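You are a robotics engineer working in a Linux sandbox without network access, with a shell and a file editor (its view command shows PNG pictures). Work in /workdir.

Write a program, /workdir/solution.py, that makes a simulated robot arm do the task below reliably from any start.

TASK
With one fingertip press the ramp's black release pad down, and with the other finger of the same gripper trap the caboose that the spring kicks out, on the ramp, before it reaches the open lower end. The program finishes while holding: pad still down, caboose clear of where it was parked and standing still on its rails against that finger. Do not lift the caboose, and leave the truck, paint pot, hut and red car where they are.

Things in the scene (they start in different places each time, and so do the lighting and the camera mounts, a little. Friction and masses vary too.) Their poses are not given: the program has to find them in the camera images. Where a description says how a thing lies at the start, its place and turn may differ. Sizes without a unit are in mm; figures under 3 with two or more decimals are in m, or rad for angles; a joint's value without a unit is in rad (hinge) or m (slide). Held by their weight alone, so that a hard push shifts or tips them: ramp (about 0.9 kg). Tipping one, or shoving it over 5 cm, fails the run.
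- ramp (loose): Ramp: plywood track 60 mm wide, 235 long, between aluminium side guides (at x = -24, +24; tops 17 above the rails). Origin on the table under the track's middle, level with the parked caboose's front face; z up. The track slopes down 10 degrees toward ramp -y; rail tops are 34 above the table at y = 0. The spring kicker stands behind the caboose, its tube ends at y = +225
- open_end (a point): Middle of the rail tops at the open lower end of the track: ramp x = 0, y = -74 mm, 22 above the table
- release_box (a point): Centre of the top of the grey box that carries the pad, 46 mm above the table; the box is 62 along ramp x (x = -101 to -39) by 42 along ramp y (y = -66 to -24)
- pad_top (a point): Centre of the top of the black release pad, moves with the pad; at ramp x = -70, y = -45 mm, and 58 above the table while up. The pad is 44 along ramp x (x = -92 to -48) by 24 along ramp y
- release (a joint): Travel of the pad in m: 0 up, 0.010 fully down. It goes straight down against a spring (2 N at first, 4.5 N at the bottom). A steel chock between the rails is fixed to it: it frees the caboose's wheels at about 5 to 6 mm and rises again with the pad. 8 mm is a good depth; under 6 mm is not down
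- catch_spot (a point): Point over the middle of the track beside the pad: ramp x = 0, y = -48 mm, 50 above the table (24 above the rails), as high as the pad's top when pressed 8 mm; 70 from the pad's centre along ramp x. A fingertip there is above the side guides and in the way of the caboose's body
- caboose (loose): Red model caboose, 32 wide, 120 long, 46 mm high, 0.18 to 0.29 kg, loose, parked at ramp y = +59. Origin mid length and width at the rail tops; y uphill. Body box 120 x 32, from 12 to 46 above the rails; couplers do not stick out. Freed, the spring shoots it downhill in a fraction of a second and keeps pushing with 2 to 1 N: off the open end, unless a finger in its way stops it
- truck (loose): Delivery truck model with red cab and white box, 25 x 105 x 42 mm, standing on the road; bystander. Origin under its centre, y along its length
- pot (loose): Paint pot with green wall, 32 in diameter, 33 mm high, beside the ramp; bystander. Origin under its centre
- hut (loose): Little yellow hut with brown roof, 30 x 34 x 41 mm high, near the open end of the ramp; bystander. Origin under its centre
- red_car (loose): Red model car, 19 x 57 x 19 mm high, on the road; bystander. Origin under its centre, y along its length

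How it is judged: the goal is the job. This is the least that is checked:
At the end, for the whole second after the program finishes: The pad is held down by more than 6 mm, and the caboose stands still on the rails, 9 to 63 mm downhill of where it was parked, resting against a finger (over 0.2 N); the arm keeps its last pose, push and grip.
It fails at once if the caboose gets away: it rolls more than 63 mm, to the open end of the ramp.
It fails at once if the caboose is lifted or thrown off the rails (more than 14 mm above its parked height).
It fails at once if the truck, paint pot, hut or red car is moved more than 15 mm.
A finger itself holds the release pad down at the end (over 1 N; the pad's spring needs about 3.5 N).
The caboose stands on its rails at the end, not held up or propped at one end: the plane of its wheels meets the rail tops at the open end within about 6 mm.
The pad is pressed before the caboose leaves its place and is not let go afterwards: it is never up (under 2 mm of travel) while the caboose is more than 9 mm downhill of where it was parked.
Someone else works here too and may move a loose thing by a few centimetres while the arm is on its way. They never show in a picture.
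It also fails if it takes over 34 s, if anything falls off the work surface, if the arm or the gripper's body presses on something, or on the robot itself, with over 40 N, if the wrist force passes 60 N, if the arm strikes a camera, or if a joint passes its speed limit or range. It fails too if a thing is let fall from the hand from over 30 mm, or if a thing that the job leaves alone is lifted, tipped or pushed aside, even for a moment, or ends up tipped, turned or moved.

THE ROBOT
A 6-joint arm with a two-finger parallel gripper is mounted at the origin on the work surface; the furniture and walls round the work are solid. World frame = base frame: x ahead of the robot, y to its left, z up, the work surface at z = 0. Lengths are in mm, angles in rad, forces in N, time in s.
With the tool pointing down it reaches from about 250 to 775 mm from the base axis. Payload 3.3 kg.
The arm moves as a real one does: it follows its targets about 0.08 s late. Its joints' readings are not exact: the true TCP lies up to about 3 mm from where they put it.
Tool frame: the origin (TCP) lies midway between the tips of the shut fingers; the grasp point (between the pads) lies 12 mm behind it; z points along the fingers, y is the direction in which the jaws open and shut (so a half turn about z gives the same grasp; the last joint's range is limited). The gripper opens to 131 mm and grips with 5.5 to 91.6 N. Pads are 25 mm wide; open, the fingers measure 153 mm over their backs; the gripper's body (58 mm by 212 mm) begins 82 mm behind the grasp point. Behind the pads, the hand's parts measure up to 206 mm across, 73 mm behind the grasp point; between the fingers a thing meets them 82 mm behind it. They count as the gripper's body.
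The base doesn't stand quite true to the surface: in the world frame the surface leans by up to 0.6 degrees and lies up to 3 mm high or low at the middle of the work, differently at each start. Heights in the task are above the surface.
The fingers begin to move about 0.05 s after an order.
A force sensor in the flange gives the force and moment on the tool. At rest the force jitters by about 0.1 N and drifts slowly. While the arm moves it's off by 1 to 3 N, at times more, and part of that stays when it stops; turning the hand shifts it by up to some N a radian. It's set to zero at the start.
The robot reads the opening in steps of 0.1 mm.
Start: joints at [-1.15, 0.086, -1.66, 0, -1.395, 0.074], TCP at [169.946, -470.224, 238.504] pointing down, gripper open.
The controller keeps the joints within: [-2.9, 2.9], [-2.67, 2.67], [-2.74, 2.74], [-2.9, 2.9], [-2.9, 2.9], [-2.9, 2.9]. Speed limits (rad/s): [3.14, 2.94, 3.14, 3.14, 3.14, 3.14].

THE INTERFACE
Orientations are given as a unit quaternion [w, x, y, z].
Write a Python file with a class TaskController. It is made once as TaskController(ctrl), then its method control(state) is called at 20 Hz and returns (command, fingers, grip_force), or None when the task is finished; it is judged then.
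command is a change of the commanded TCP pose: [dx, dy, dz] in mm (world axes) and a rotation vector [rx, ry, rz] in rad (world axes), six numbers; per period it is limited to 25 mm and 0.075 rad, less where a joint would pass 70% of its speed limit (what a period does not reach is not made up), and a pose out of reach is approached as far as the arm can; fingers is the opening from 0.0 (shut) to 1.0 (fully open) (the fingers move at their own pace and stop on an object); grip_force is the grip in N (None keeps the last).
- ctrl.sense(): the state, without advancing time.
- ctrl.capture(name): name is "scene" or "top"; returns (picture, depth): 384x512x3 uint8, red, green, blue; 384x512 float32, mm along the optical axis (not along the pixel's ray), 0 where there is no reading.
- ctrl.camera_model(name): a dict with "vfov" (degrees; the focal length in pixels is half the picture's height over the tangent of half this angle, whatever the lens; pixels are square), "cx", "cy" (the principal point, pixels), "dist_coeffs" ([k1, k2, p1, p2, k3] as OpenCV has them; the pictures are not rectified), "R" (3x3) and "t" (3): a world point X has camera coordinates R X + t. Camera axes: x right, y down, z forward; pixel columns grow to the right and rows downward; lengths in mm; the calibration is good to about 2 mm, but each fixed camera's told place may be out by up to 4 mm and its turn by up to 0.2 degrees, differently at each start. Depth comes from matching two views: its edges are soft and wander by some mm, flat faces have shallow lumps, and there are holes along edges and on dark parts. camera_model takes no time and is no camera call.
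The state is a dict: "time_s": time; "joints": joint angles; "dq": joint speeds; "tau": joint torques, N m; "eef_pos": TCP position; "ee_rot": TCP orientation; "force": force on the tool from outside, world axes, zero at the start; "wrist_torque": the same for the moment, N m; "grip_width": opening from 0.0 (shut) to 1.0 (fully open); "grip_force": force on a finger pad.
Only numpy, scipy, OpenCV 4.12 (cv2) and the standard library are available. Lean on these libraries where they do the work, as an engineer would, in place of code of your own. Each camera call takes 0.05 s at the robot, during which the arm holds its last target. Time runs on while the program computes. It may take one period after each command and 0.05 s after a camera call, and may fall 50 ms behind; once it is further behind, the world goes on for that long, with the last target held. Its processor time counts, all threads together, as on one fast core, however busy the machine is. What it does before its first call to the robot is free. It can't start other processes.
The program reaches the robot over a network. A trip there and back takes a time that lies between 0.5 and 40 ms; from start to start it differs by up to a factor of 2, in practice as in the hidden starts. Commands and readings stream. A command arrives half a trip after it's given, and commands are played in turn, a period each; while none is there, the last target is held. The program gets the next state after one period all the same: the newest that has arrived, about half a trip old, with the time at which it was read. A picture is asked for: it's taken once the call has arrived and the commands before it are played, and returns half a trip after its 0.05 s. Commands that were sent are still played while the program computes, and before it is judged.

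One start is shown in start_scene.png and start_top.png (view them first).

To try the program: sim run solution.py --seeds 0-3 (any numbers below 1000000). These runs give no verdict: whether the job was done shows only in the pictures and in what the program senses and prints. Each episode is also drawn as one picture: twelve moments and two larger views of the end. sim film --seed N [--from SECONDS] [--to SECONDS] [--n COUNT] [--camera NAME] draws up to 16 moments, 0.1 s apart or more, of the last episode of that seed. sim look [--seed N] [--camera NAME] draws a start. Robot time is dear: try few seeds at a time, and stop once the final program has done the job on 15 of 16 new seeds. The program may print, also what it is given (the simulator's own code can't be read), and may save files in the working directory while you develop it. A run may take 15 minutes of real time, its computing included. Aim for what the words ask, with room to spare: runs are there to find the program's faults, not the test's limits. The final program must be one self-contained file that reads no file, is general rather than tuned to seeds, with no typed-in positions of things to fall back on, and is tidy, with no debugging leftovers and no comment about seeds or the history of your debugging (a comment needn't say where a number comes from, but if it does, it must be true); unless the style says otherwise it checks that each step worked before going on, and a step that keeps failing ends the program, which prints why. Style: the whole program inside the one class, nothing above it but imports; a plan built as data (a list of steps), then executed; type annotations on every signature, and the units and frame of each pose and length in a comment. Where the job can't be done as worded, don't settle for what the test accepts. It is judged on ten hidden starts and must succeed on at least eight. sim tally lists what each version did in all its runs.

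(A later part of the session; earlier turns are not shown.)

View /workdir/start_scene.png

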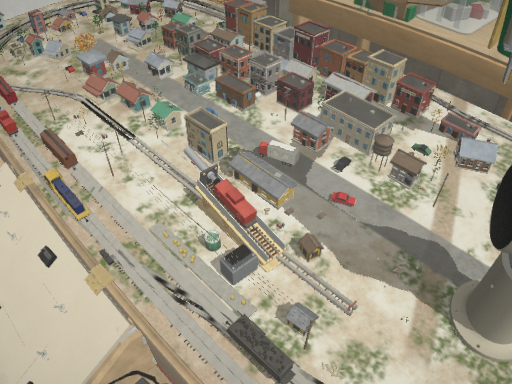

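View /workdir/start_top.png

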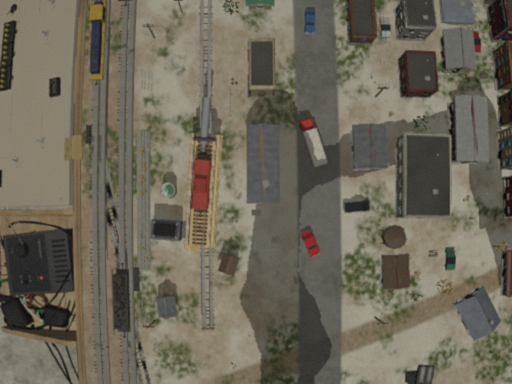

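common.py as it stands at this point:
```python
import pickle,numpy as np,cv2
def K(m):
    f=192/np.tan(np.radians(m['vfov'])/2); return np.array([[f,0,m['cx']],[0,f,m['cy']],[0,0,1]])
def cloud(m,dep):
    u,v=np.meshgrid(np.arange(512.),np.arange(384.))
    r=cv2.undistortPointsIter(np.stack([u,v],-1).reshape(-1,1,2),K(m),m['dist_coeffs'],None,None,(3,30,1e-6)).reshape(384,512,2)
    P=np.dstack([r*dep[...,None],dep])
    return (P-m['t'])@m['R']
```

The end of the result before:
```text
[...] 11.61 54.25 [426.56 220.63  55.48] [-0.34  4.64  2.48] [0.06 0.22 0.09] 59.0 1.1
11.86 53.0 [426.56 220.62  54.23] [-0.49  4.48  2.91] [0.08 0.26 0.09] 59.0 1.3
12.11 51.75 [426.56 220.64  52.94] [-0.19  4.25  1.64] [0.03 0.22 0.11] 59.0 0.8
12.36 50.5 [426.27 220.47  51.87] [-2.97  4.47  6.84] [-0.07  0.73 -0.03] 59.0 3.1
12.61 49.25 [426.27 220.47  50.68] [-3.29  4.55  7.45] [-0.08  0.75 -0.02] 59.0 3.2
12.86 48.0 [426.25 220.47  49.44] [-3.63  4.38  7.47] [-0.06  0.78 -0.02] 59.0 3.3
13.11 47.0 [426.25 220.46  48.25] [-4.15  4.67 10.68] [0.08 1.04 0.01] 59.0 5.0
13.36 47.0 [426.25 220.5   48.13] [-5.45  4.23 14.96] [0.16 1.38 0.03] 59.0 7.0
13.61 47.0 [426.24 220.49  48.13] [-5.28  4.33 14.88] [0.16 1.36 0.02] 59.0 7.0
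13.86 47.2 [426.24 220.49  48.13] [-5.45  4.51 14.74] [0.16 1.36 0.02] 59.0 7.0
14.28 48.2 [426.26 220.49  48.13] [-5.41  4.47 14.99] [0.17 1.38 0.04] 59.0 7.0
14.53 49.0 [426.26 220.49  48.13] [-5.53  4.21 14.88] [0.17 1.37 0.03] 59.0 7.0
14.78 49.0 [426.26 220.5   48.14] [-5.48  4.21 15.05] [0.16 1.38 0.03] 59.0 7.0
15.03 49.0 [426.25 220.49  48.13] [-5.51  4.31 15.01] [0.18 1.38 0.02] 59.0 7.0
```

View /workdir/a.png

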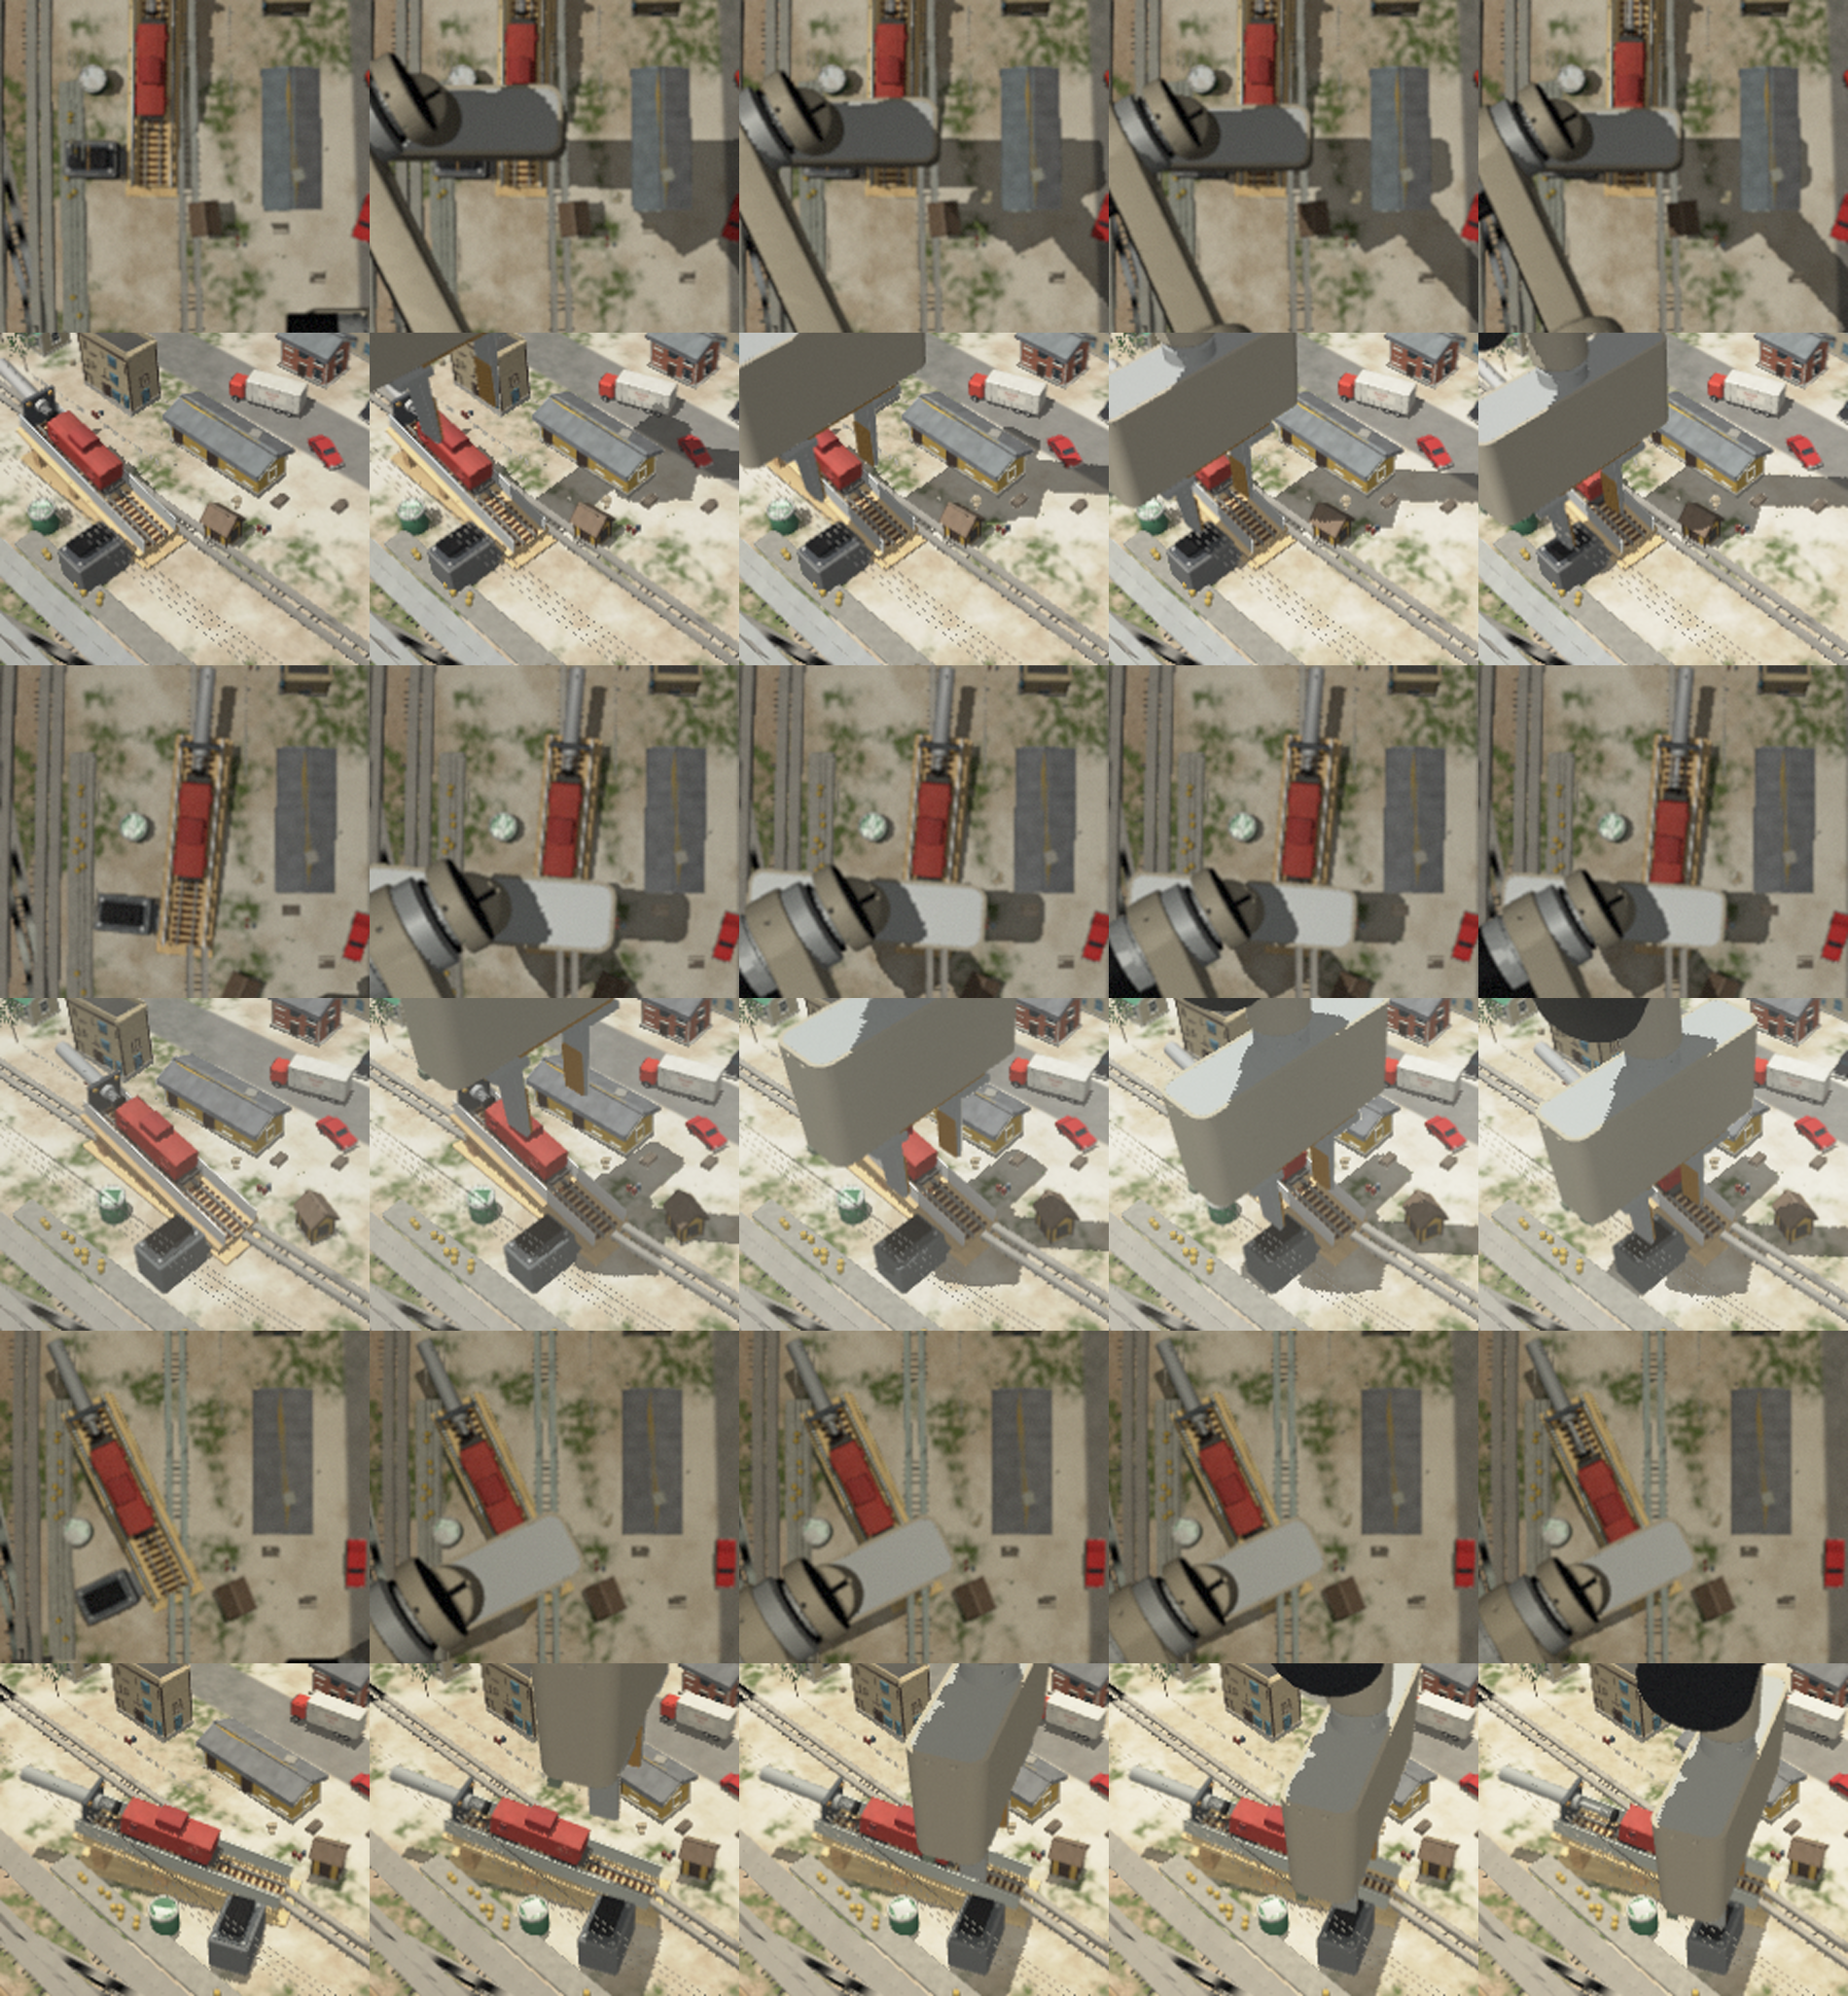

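```bash
cd /workdir; cat > v3.py <<'E'
from common import *
S,C=np.sin(np.radians(10)),np.cos(np.radians(10))
m,pics,log,o,a=pickle.load(open('ex/e2.pkl','rb'))
ims=[cv2.resize(pics[i][2]['scene'][0][175:255,155:255,::-1],None,fx=9,fy=9,interpolation=cv2.INTER_CUBIC) for i in (4,5)]
r=[]
for im in ims:
    f=im.astype(float); r.append((((f[...,2]-f[...,:2].max(-1))/(f[...,2]+10))>.35).astype(np.uint8))
for im in ims:
  for k,c in zip(r,((0,255,0),(255,255,0))): cv2.drawContours(im,cv2.findContours(k,0,1)[0],-1,c,1)
cv2.imwrite('a.png',np.hstack(ims))
E
python3 v3.py; sim film --seed 1 --from 11.9 --to 13.4 --n 4 --camera scene; sim tally
```

View /workdir/a.png

```text
picture: /workdir/pics/part_0_1.png
version 1, grab.py: 6 runs, on seeds 0-5; peak wrist force 0 N, highest fall 0 mm, largest shift of a thing to be left alone 0 mm
version 2, exp.py: 3 runs, on seeds 0-2; peak wrist force 16 N, highest fall 0 mm, largest shift of a thing to be left alone 0 mm
The program as it stands hasn't run.
```

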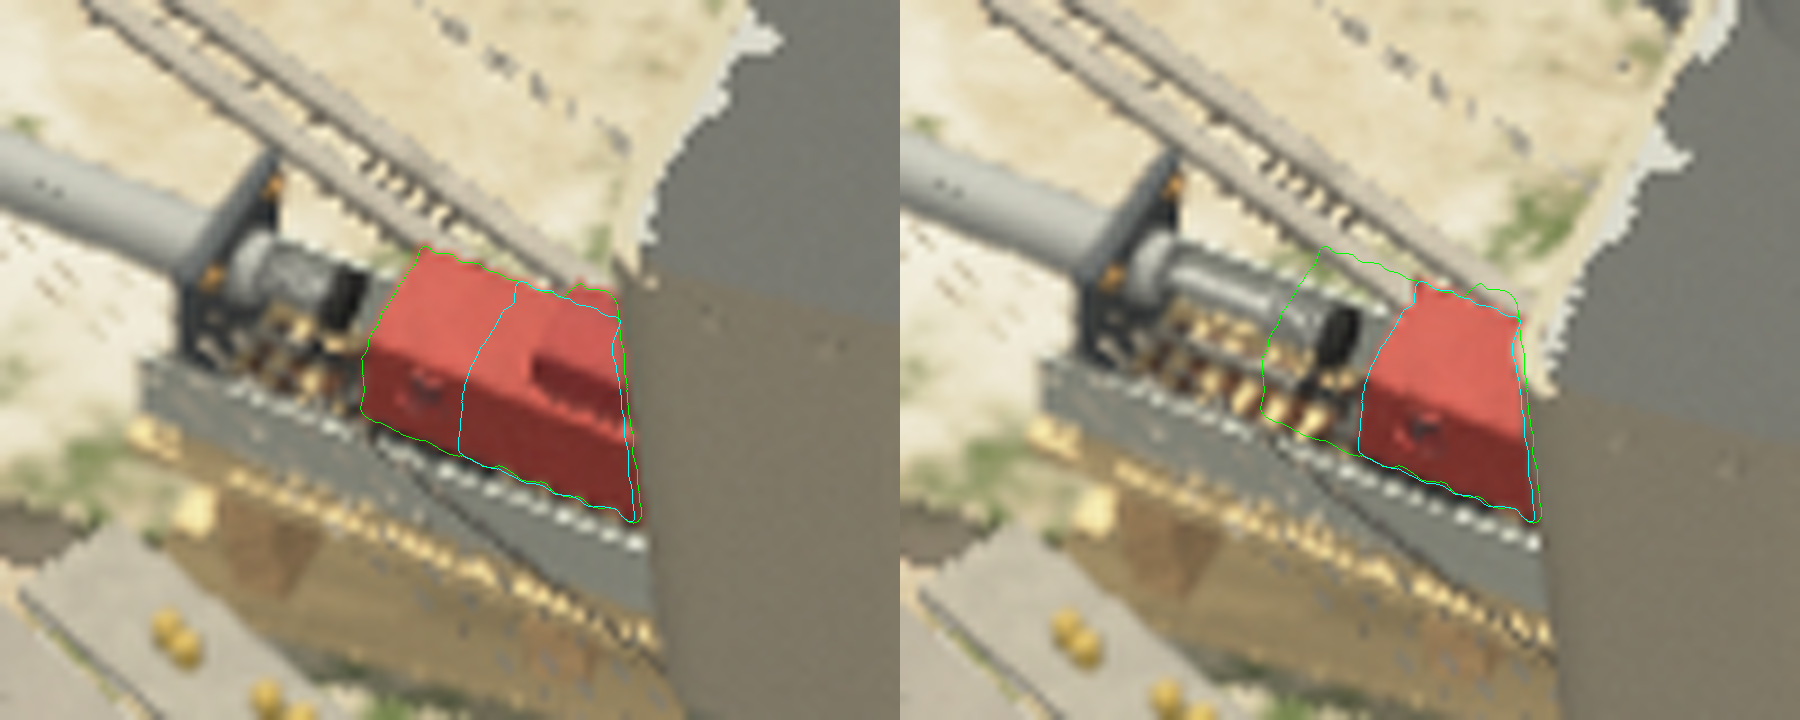

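```bash
cd /workdir; cat > solution.py <<'E'
from collections import Counter
from typing import Any, Callable, Generator, NamedTuple

import cv2
import numpy as np
from scipy.spatial.transform import Rotation


class TaskController:
    """Press the ramp's release pad with one finger and trap the caboose with the other.

    The hand points down with its jaws across the track, opened so that one finger is
    over the pad and the other over the rails. One straight descent thus puts the
    catching finger in the caboose's way before the pad frees it. The top camera gives
    the ramp's place, and touch gives the height of the pad.

    Units: mm, rad, N, s. World frame: the robot's base. Ramp frame: origin on the table
    under the parked caboose's front face, y uphill, z up. A hand pose is
    [x, y, z, yaw]: the TCP in the world frame and the turn of the tool's x about world z.
    """

    # A motion yields one command per period and returns what went wrong, or None.
    Motion = Generator[np.ndarray, None, str | None]

    class Step(NamedTuple):
        name: str
        action: Callable[[], "TaskController.Motion"]
        checks: tuple[Callable[[], str | None], ...]  # each gives a fault, or None
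        on_fault: str  # name of the step to carry on from

    class Sighting(NamedTuple):
        """The visible part of a red roof."""
        points: np.ndarray  # (n, 2), mm, world x and y
        axis: np.ndarray  # unit vector along its length, world x and y, either sign
        length: float  # mm

    # The ramp.
    PAD_XY = np.array([-70.0, -45.0])  # mm, ramp frame: centre of the pad
    CATCH_XY = np.array([0.0, -48.0])  # mm, ramp frame: place of the catching finger
    ROOF_XY = np.array([0.0, 52.0])  # mm, ramp frame: centre of the parked caboose's roof
    ROOF_Z = 83.0  # mm above the table: the same point
    PAD_Z = 58.0  # mm above the table: top of the pad while up
    PAD_SIZE = (44, 24)  # mm, along ramp x and y
    BOX_SIZE = (62, 42)  # mm, along ramp x and y

    # Vision.
    MIN_REDNESS = 0.42  # share of the red channel by which it exceeds green and blue
    ROOF_WIDTH = (26.0, 42.0)  # mm, range across the caboose's red part
    ROOF_LENGTH = (94.0, 118.0)  # mm, range along it when nothing hides it
    MIN_VISIBLE_LENGTH = 40.0  # mm along it, when the hand hides its front
    ROOF_Z_TOLERANCE = 25.0  # mm, world z by the depth picture
    PAD_SEARCH = 10  # mm along ramp x and y, round the pad's expected place
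    MIN_PAD_MATCH = 0.5  # normalised correlation
    MAX_SHIFT = 4.0  # mm, world: more than this means that the ramp was moved
    MAX_TURN = 0.05  # rad, likewise

    # The hand and its moves.
    PERIOD = 0.05  # s
    FULL_OPENING = 131.0  # mm, along tool y
    OPENING = 59.0  # mm, along tool y: puts the middles of the fingers 70 apart
    GRIP = 40.0  # N
    TRAVEL_Z = 210.0  # mm, world z of the TCP: well over the model buildings
    HOVER_Z = 125.0  # mm, world z of the TCP: over every part of the ramp
    READY_Z = 75.0  # mm, world z of the TCP: over the pad, whatever the height errors
    LOWEST_TOUCH_Z = 48.0  # mm, world z of the TCP: the pad cannot be lower
    CLEAR_SWING = 0.7  # rad about world z: takes the arm out of the camera's way
    TRAVEL_SPEED = 280.0  # mm/s, mean over a move
    VERTICAL_SPEED = 110.0  # mm/s, mean over a move
    LOWER_SPEED = 40.0  # mm/s, mean over a move
    CREEP_SPEED = 5.0  # mm/s
    TURN_SPEED = 0.8  # rad/s, mean over a move
    POSE_TOLERANCE = 4.0  # mm, world

    # Pressing. Depths are along world -z from the first touch of the pad.
    TOUCH_FORCE = 1.0  # N: half of the pad's preload
    MAX_TOUCH_FORCE = 6.0  # N: more than this is not the pad's spring
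    STOP_FORCE = 11.0  # N: something solid, such as the end of the pad's travel
    SAFE_DEPTH = 4.5  # mm: up to here the chock still holds the caboose
    PRESS_DEPTH = 8.2  # mm
    EXTRA_DEPTH = 0.7  # mm more each time the caboose is found still parked
    MIN_DEPTH = 7.0  # mm
    DEPTH_TOLERANCE = 0.3  # mm
    MAX_LEAD = 3.0  # mm that the command may go below the wanted depth
    CATCH_TRAVEL = (9.0, 63.0)  # mm along ramp -y from the parked place
    MAX_CREEP = 2.0  # mm along ramp y between two pictures of a caboose at rest
    MIN_CATCH_FORCE = 0.4  # N along ramp -y

    MAX_TRIES = 4  # of any one step
    TIME_LIMIT = 33.0  # s

    def __init__(self, ctrl: Any) -> None:
        self.ctrl = ctrl
        self.state = ctrl.sense()

        model = ctrl.camera_model("top")
        self.cam_rotation = np.asarray(model["R"], float)  # world to camera
        self.cam_offset = np.asarray(model["t"], float)  # mm, camera frame
        self.cam_place = -self.cam_rotation.T @ self.cam_offset  # mm, world
        self.cam_distortion = np.asarray(model["dist_coeffs"], float)
        focal = 384 / 2 / np.tan(np.radians(model["vfov"]) / 2)  # pixels
        self.cam_matrix = np.array([[focal, 0, model["cx"]], [0, focal, model["cy"]], [0, 0, 1]])

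        self.target = self._hand_pose()  # commanded hand pose, mm and rad, world
        self.view_pose = self.target.copy()  # hand pose from which the ramp is in plain view
        self.pad = np.zeros(2)  # mm, world x and y: centre of the pad
        self.uphill = np.zeros(2)  # unit vector, world x and y: the ramp's y axis
        self.parked: TaskController.Sighting | None = None
        self.free_force = np.zeros(3)  # N, world: the reading with nothing touched
        self.held_force = np.zeros(3)  # N, world: the latest reading at rest, less free_force
        self.touch_z = 0.0  # mm, world z of the TCP at the first touch of the pad
        self.wanted_depth = self.PRESS_DEPTH  # mm below touch_z
        self.travel = 0.0  # mm along ramp -y: how far the caboose has rolled

        step, placed, unmoved = self.Step, self._check_hand_placed, self._check_ramp_unmoved
        self.plan = [
            step("stand clear", self._stand_clear, (), "stand clear"),
            step("locate", self._locate, (), "stand clear"),
            step("hover", self._hover, (placed, unmoved), "stand clear"),
            step("lower", self._lower, (placed, unmoved), "stand clear"),
            step("touch", self._touch, (self._check_pad_touched,), "stand clear"),
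            step("press", self._press, (self._check_pad_down,), "press"),
            step("hold", self._hold, (self._check_pad_down, self._check_caboose_pushes), "press"),
        ]
        self.execution = self._execute()

    def control(self, state: dict[str, Any]) -> tuple[np.ndarray, float, float] | None:
        self.state = state
        if state["time_s"] > self.TIME_LIMIT:
            print("Stopped: out of time.")
            return None
        command = next(self.execution, None)
        if command is None:
            return None
        return command, self.OPENING / self.FULL_OPENING, self.GRIP

    def _execute(self) -> Motion:
        """Run the plan, going back as it says whenever a step or one of its checks fails."""
        names = [step.name for step in self.plan]
        faults: Counter[str] = Counter()
        index = 0
        while index < len(self.plan):
            step = self.plan[index]
            fault = yield from step.action()
            for check in step.checks:
                fault = fault or check()
            if fault is None:
                index += 1
                continue
            faults[step.name] += 1
            if faults[step.name] >= self.MAX_TRIES:
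                print(f"Stopped: step '{step.name}' keeps failing: {fault}.")
                return fault
            print(f"{self.state['time_s']:.1f} s, step '{step.name}': {fault}; trying again.")
            index = names.index(step.on_fault)
        print(f"Done: pad {self._depth():.1f} mm down, caboose trapped {self.travel:.0f} mm "
              f"downhill and pushing with {self._catch_force():.1f} N.")
        return None

    # Steps.

    def _stand_clear(self) -> Motion:
        """Go up and aside, unless the hand is already out of the camera's way."""
        if not np.allclose(self.target, self.view_pose):
            yield from self._move(self._at_height(self.target, self.TRAVEL_Z), self.VERTICAL_SPEED)
            yield from self._move(self.view_pose, self.TRAVEL_SPEED)
        yield from self._rest(0.2)
        return None

    def _locate(self) -> Motion:
        """Find the ramp as a whole caboose roof with the pad in its place beside it."""
        yield from self._rest(self.PERIOD)
        picture, depth = self.ctrl.capture("top")
        candidates = [(*self._match_pad(picture, roof, sign * roof.axis), roof)
                      for roof in self._find_roofs(picture, depth) for sign in (1, -1)
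                      if self.ROOF_LENGTH[0] < roof.length < self.ROOF_LENGTH[1]]
        if not candidates:
            return "no caboose in the picture"
        match, pad, roof = max(candidates, key=lambda candidate: candidate[0])
        if match < self.MIN_PAD_MATCH:
            return "no release pad beside the caboose"
        heading = (self._bearing(roof.points.mean(axis=0) - pad)
                   - self._bearing(self.ROOF_XY - self.PAD_XY) + np.pi / 2)  # rad, world
        self.pad, self.parked = pad, roof
        self.uphill = np.array([np.cos(heading), np.sin(heading)])
        return None

    def _hover(self) -> Motion:
        """Bring one finger over the pad and the other over the track."""
        middle = self.pad + (self.CATCH_XY - self.PAD_XY) / 2 @ self._ramp_axes(self.uphill)  # mm, world
        # Of the two equal ways to turn the hand, take the one that keeps the last joint central.
        azimuth = self._bearing(middle)
        yaw = azimuth + (self._bearing(self.uphill) - azimuth + np.pi / 2) % np.pi - np.pi / 2
        above = np.array([*middle, self.TRAVEL_Z, yaw])  # hand pose, world

        swing = np.copysign(self.CLEAR_SWING, self._bearing(self.view_pose[:2]) - azimuth)
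        self.view_pose = np.append(Rotation.from_euler("z", swing).apply(above[:3]), yaw + swing)

        yield from self._move(above, self.TRAVEL_SPEED)
        yield from self._move(self._at_height(above, self.HOVER_Z), self.VERTICAL_SPEED)
        yield from self._rest(0.3)
        return None

    def _lower(self) -> Motion:
        """Come down to just over the pad and take the force reading's zero there."""
        self.free_force = yield from self._rest(0.1)
        for command in self._move(self._at_height(self.target, self.READY_Z), self.LOWER_SPEED):
            yield command
            if self._force()[2] > self.MAX_TOUCH_FORCE:
                return "the hand met something above the pad"
        yield from self._rest(0.25)
        self.free_force = yield from self._rest(0.25)
        return None

    def _touch(self) -> Motion:
        """Creep down until the pad's spring pushes back, and note the height."""
        heights: list[float] = []  # mm, world z of the TCP, of successive readings with contact
        while len(heights) < 3:
            if self._hand_pose()[2] < self.LOWEST_TOUCH_Z:
                return "no pad under the finger"
            yield self._creep()
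            touching = self._force()[2] > self.TOUCH_FORCE
            heights = heights + [self._hand_pose()[2]] if touching else []
        self.touch_z = heights[0]
        yield from self._settle()
        return None

    def _press(self) -> Motion:
        """Push the pad to the wanted depth. From here on the hand never rises."""
        goal_z = self.touch_z - self.wanted_depth  # mm, world
        while self.target[2] > goal_z and self._force()[2] < self.STOP_FORCE:
            yield self._creep()
        yield from self._settle()
        # Friction in the joints can leave the arm short of its target.
        while (self._depth() < self.wanted_depth - self.DEPTH_TOLERANCE
               and self.target[2] > goal_z - self.MAX_LEAD and self._force()[2] < self.STOP_FORCE):
            yield self._creep()
            yield from self._rest(0.1)
        return None

    def _hold(self) -> Motion:
        """Keep still, and see in two pictures that the caboose has rolled and stopped."""
        travels: list[float] = []  # mm along ramp -y
        for _ in range(2):
            yield from self._settle()
            roof = self._see_caboose()
            if roof is None:
                return "the caboose is not in sight"
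            travels.append(float((self._rear(self.parked) - self._rear(roof)) @ self.uphill))
        self.travel = travels[1]
        if self.travel < self.CATCH_TRAVEL[0]:
            self.wanted_depth += self.EXTRA_DEPTH
            return "the caboose is still parked"
        if self.travel > self.CATCH_TRAVEL[1]:
            return "the caboose got past the finger"
        if abs(travels[1] - travels[0]) > self.MAX_CREEP:
            return "the caboose is still moving"
        return None

    # Checks.

    def _check_hand_placed(self) -> str | None:
        pose = self._hand_pose()
        if (np.linalg.norm(pose[:3] - self.target[:3]) > self.POSE_TOLERANCE
                or np.cos(pose[3] - self.target[3]) < np.cos(self.MAX_TURN)):
            self.target[:3] = pose[:3]
            self.target[3] += np.angle(np.exp(1j * (pose[3] - self.target[3])))
            return "the hand did not reach its place"
        if abs(self.state["grip_width"] * self.FULL_OPENING - self.OPENING) > self.POSE_TOLERANCE:
            return "the fingers are not at their opening"
        return None

    def _check_ramp_unmoved(self) -> str | None:
        roof = self._see_caboose()
        if roof is None:
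            return "the caboose is no longer in sight"
        shift = np.linalg.norm(self._rear(roof) - self._rear(self.parked))  # mm, world
        turn = np.arccos(min(1.0, abs(roof.axis @ self.parked.axis)))  # rad
        if shift > self.MAX_SHIFT or turn > self.MAX_TURN:
            return f"the ramp has moved by {shift:.0f} mm and {turn:.2f} rad"
        return None

    def _check_pad_touched(self) -> str | None:
        if self._depth() > self.SAFE_DEPTH and self.held_force[2] > self.TOUCH_FORCE:
            return None  # the caboose may be free already, so the pad must not be let go
        if not self.TOUCH_FORCE < self.held_force[2] < self.MAX_TOUCH_FORCE:
            return f"a push of {self.held_force[2]:.1f} N is not the pad's spring"
        return self._check_ramp_unmoved()

    def _check_pad_down(self) -> str | None:
        if self._depth() < self.MIN_DEPTH:
            return f"the pad is only {self._depth():.1f} mm down"
        if self.held_force[2] < self.TOUCH_FORCE:
            return "the pad does not push on the finger"
        return None

    def _check_caboose_pushes(self) -> str | None:
        if self._catch_force() < self.MIN_CATCH_FORCE:
            return "the caboose does not push on the finger"
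        return None

    # Vision.

    def _find_roofs(self, picture: np.ndarray, depth: np.ndarray) -> list[Sighting]:
        """The red patches that are as wide and as high as the caboose."""
        red, green, blue = cv2.split(picture.astype(np.float32))
        mask = (red - np.maximum(green, blue) > self.MIN_REDNESS * (red + 5)).astype(np.uint8)
        mask = cv2.morphologyEx(mask, cv2.MORPH_OPEN, np.ones((3, 3), np.uint8))
        mask = cv2.morphologyEx(mask, cv2.MORPH_CLOSE, np.ones((3, 3), np.uint8))
        count, labels, stats, _ = cv2.connectedComponentsWithStats(mask)
        roofs = []
        for label in range(1, count):
            if stats[label, cv2.CC_STAT_AREA] < 100:  # pixels
                continue
            rows, columns = np.nonzero(labels == label)
            rays = self._rays(np.column_stack([columns, rows]))
            ranges = depth[rows, columns]  # mm along the optical axis
            heights = (self.cam_place[2] + rays[:, 2] * ranges)[ranges > 0]  # mm, world z
            if heights.size == 0 or abs(np.median(heights) - self.ROOF_Z) > self.ROOF_Z_TOLERANCE:
                continue
            points = self.cam_place[:2] + rays[:, :2] * (self.ROOF_Z - self.cam_place[2]) / rays[:, 2:]
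            variances, axes = np.linalg.eigh(np.cov(points.T))
            width, length = np.sqrt(12 * variances)  # mm: sides of an evenly filled rectangle
            if self.ROOF_WIDTH[0] < width < self.ROOF_WIDTH[1] and length > self.MIN_VISIBLE_LENGTH:
                roofs.append(self.Sighting(points, axes[:, 1], length))
        return roofs

    def _match_pad(self, picture: np.ndarray, roof: Sighting,
                   uphill: np.ndarray) -> tuple[float, np.ndarray]:
        """Look for the black pad in its grey rim where this roof and direction put it.

        Returns the correlation and the pad's centre (mm, world x and y).
        """
        axes = self._ramp_axes(uphill)
        expected = roof.points.mean(axis=0) + (self.PAD_XY - self.ROOF_XY) @ axes  # mm, world

        # A view of the pad's plane, square to the ramp, at 1 mm per pixel.
        half_x, half_y = np.array(self.BOX_SIZE) // 2 + self.PAD_SEARCH
        grid = np.dstack(np.meshgrid(np.arange(-half_x, half_x), np.arange(-half_y, half_y))) + 0.5
        plane = np.insert(expected + grid.reshape(-1, 2) @ axes, 2, self.PAD_Z, axis=1)  # mm, world
        pixels = cv2.projectPoints(plane, cv2.Rodrigues(self.cam_rotation)[0], self.cam_offset,
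                                   self.cam_matrix, self.cam_distortion)[0]
        view = cv2.remap(cv2.cvtColor(picture, cv2.COLOR_RGB2GRAY),
                         pixels.reshape(grid.shape).astype(np.float32), None, cv2.INTER_LINEAR)
        view = cv2.morphologyEx(view, cv2.MORPH_OPEN, np.ones((5, 5), np.uint8))  # hides thin wires

        rim_x, rim_y = (np.array(self.BOX_SIZE) - self.PAD_SIZE) // 2  # mm
        template = np.ones(self.BOX_SIZE[::-1], np.float32)
        template[rim_y:-rim_y, rim_x:-rim_x] = 0
        scores = cv2.matchTemplate(np.log1p(view.astype(np.float32)), template, cv2.TM_CCOEFF_NORMED)
        _, match, _, corner = cv2.minMaxLoc(scores)
        return match, expected + (np.array(corner) - self.PAD_SEARCH) @ axes

    def _see_caboose(self) -> Sighting | None:
        """The roof nearest to the parked place in a new picture."""
        place = self._rear(self.parked)  # mm, world
        return min(self._find_roofs(*self.ctrl.capture("top")), default=None,
                   key=lambda roof: np.linalg.norm(self._rear(roof) - place))

    def _rear(self, roof: Sighting) -> np.ndarray:
        """The middle of the roof's uphill end, which the hand never hides (mm, world x and y)."""
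        along = roof.points @ self.uphill  # mm
        end = np.sort(along)[-30:].mean()  # mm: about the last two rows of pixels
        centre = roof.points[along > end - self.MIN_VISIBLE_LENGTH / 2].mean(axis=0)
        return centre + (end - centre @ self.uphill) * self.uphill

    def _rays(self, pixels: np.ndarray) -> np.ndarray:
        """World directions through (column, row) pixels, scaled to unit depth."""
        ideal = cv2.undistortPoints(pixels.astype(float).reshape(-1, 1, 2),
                                    self.cam_matrix, self.cam_distortion)
        return np.insert(ideal.reshape(-1, 2), 2, 1.0, axis=1) @ self.cam_rotation

    # Motion and sensing.

    def _move(self, goal: np.ndarray, speed: float) -> Motion:
        """Go smoothly along a straight line to a hand pose (world) at a mean speed in mm/s."""
        start, change = self.target.copy(), goal - self.target
        duration = max(np.linalg.norm(change[:3]) / speed, abs(change[3]) / self.TURN_SPEED, 0.3)
        for share in np.linspace(0, 1, int(np.ceil(duration / self.PERIOD)) + 1)[1:]:
            yield self._command(start + change * share ** 2 * (3 - 2 * share))
        return None

    def _creep(self) -> np.ndarray:
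        """The command for one period of slow descent."""
        return self._command(self._at_height(self.target, self.target[2] - self.CREEP_SPEED * self.PERIOD))

    def _command(self, pose: np.ndarray) -> np.ndarray:
        """The command (mm and rad, world) that makes this hand pose the target."""
        dx, dy, dz, turn = pose - self.target
        self.target = pose
        return np.array([dx, dy, dz, 0.0, 0.0, turn])

    def _rest(self, seconds: float) -> Generator[np.ndarray, None, np.ndarray]:
        """Keep still, and return the mean force reading meanwhile (N, world)."""
        forces = []
        for _ in range(round(seconds / self.PERIOD)):
            yield np.zeros(6)
            forces.append(self.state["force"])
        return np.mean(forces, axis=0)

    def _settle(self) -> Motion:
        """Let the arm catch up with its target, then measure the force on it."""
        yield from self._rest(0.25)
        self.held_force = (yield from self._rest(0.2)) - self.free_force
        return None

    def _hand_pose(self) -> np.ndarray:
        """The measured hand pose (mm and rad, world)."""
        tool_x = Rotation.from_quat(np.roll(self.state["ee_rot"], -1)).apply([1, 0, 0])
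        return np.append(self.state["eef_pos"], self._bearing(tool_x))

    def _force(self) -> np.ndarray:
        """The present force of contact on the hand (N, world)."""
        return self.state["force"] - self.free_force

    def _catch_force(self) -> float:
        """The push on the hand at rest along ramp -y (N)."""
        return float(-self.held_force[:2] @ self.uphill)

    def _depth(self) -> float:
        """How far the hand is below the first touch of the pad (mm, world -z)."""
        return float(self.touch_z - self.state["eef_pos"][2])

    @staticmethod
    def _at_height(pose: np.ndarray, z: float) -> np.ndarray:
        """This hand pose at another height (mm, world z)."""
        return np.array([pose[0], pose[1], z, pose[3]])

    @staticmethod
    def _ramp_axes(uphill: np.ndarray) -> np.ndarray:
        """The ramp's x and y axes as rows, in world x and y."""
        return np.array([[uphill[1], -uphill[0]], uphill])

    @staticmethod
    def _bearing(vector: np.ndarray) -> float:
        """The angle of a vector from its frame's x axis, about z (rad)."""
        return float(np.arctan2(vector[1], vector[0]))
E
cat > off.py <<'E'
from common import *
from solution import TaskController as T
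import time
np.set_printoptions(precision=1,suppress=True)
class Fake:
    def __init__(s,m,st): s.m,s.st=m,st
    def sense(s): return s.st
    def camera_model(s,n): return s.m
    def capture(s,n): return s.pic
def loc(c,f,pic):
    f.pic=pic; t=time.process_time()
    g=c._locate()
    try:
        while 1: next(g)
    except StopIteration as e: r=e.value
    t=time.process_time()-t
    rs=c._find_roofs(*pic)
    print(r,c.pad,'%.2f'%np.degrees(c._bearing(c.uphill)),'base %.1f'%np.linalg.norm(c.parked.points.mean(0)-c.pad),[(round(x.length),round(np.degrees(np.arctan(x.axis[1]/x.axis[0])),1),[round(c._match_pad(pic[0],x,s*x.axis)[0],2) for s in(1,-1)]) for x in rs],'%.3f'%t)
for k in range(6):
    d=pickle.load(open(f'data/d{k}.pkl','rb')); f=Fake(d['top_m'],d['state']); c=T(f)
    for p in d['top'][:2]: loc(c,f,p)
for k in range(3):
    m,pics,log,o,a=pickle.load(open(f'ex/e{k}.pkl','rb')); f=Fake(m['top'],pics[0][1]); c=T(f)
    loc(c,f,pics[0][2]['top'])
    for p in pics[1:]:
        f.pic=p[2]['top']; r=c._see_caboose()
        print('  ',p[0],(c._rear(r)-c._rear(c.parked))@c._ramp_axes(c.uphill).T,round(r.length),'%.3f'%np.arccos(min(1,abs(r.axis@c.parked.axis))))
E
python3 off.py
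```

```text
None [457.6 251.3] -4.64 base 119.6 [(102, np.float64(-4.6), [-0.0, 0.91])] 0.016
None [458.3 251.7] -4.93 base 119.6 [(103, np.float64(-4.9), [0.0, 0.91])] 0.011
None [411.7 252.6] 24.55 base 119.6 [(102, np.float64(24.5), [0.59, 0.93])] 0.013
None [411.8 252.9] 24.43 base 119.6 [(102, np.float64(24.4), [0.6, 0.94])] 0.011
None [475.7 265.1] 13.16 base 118.8 [(101, np.float64(13.4), [0.08, 0.86])] 0.011
None [475.7 265. ] 13.20 base 118.8 [(102, np.float64(13.5), [0.09, 0.86])] 0.009
None [547.1 277.8] -1.98 base 119.0 [(103, np.float64(-2.4), [0.17, 0.74])] 0.010
None [547.1 278. ] -2.16 base 119.0 [(103, np.float64(-2.6), [0.18, 0.74])] 0.009
None [437.  243.9] -3.15 base 119.0 [(101, np.float64(-3.5), [0.12, 0.91])] 0.010
None [436.8 244. ] -3.14 base 119.0 [(101, np.float64(-3.5), [0.11, 0.91])] 0.009
None [430.5 227.2] 3.41 base 118.2 [(101, np.float64(3.3), [0.01, 0.9])] 0.010
None [430.6 227.2] 3.41 base 118.2 [(101, np.float64(3.3), [0.01, 0.9])] 0.009
None [547.5 278.4] -2.45 base 118.8 [(103, np.float64(-2.2), [0.17, 0.73])] 0.011
   mid [0.2 0.1] 103 0.002
   200 [0.2 0.1] 67 0.002
   120 [0.2 0.1] 82 0.001
   75 [0.3 0.1] 90 0.005
   down [  0.2 -20.9] 72 0.001
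   end [  0.2 -20.9] 72 0.004
None [457.8 252.2] -4.91 base 120.2 [(102, np.float64(-4.5), [0.0, 0.91])] 0.012
   mid [-0.1 -0. ] 102 0.001
   200 [-0.1 -0. ] 101 0.005
   120 [-0.1  0.1] 102 0.001
   75 [-0. -0.] 102 0.001
   down [  0.3 -19.5] 89 0.012
   end [  0.3 -19.6] 89 0.013
None [411.5 253.6] 24.15 base 120.2 [(102, np.float64(24.5), [0.59, 0.93])] 0.011
   mid [-0.  -0.2] 102 0.002
   200 [ 0.2 -0.1] 98 0.001
   120 [0. 0.] 102 0.001
   75 [ 0.2 -0.1] 101 0.000
   down [  0.6 -22.7] 86 0.003
   end [  0.7 -22.7] 86 0.004
```

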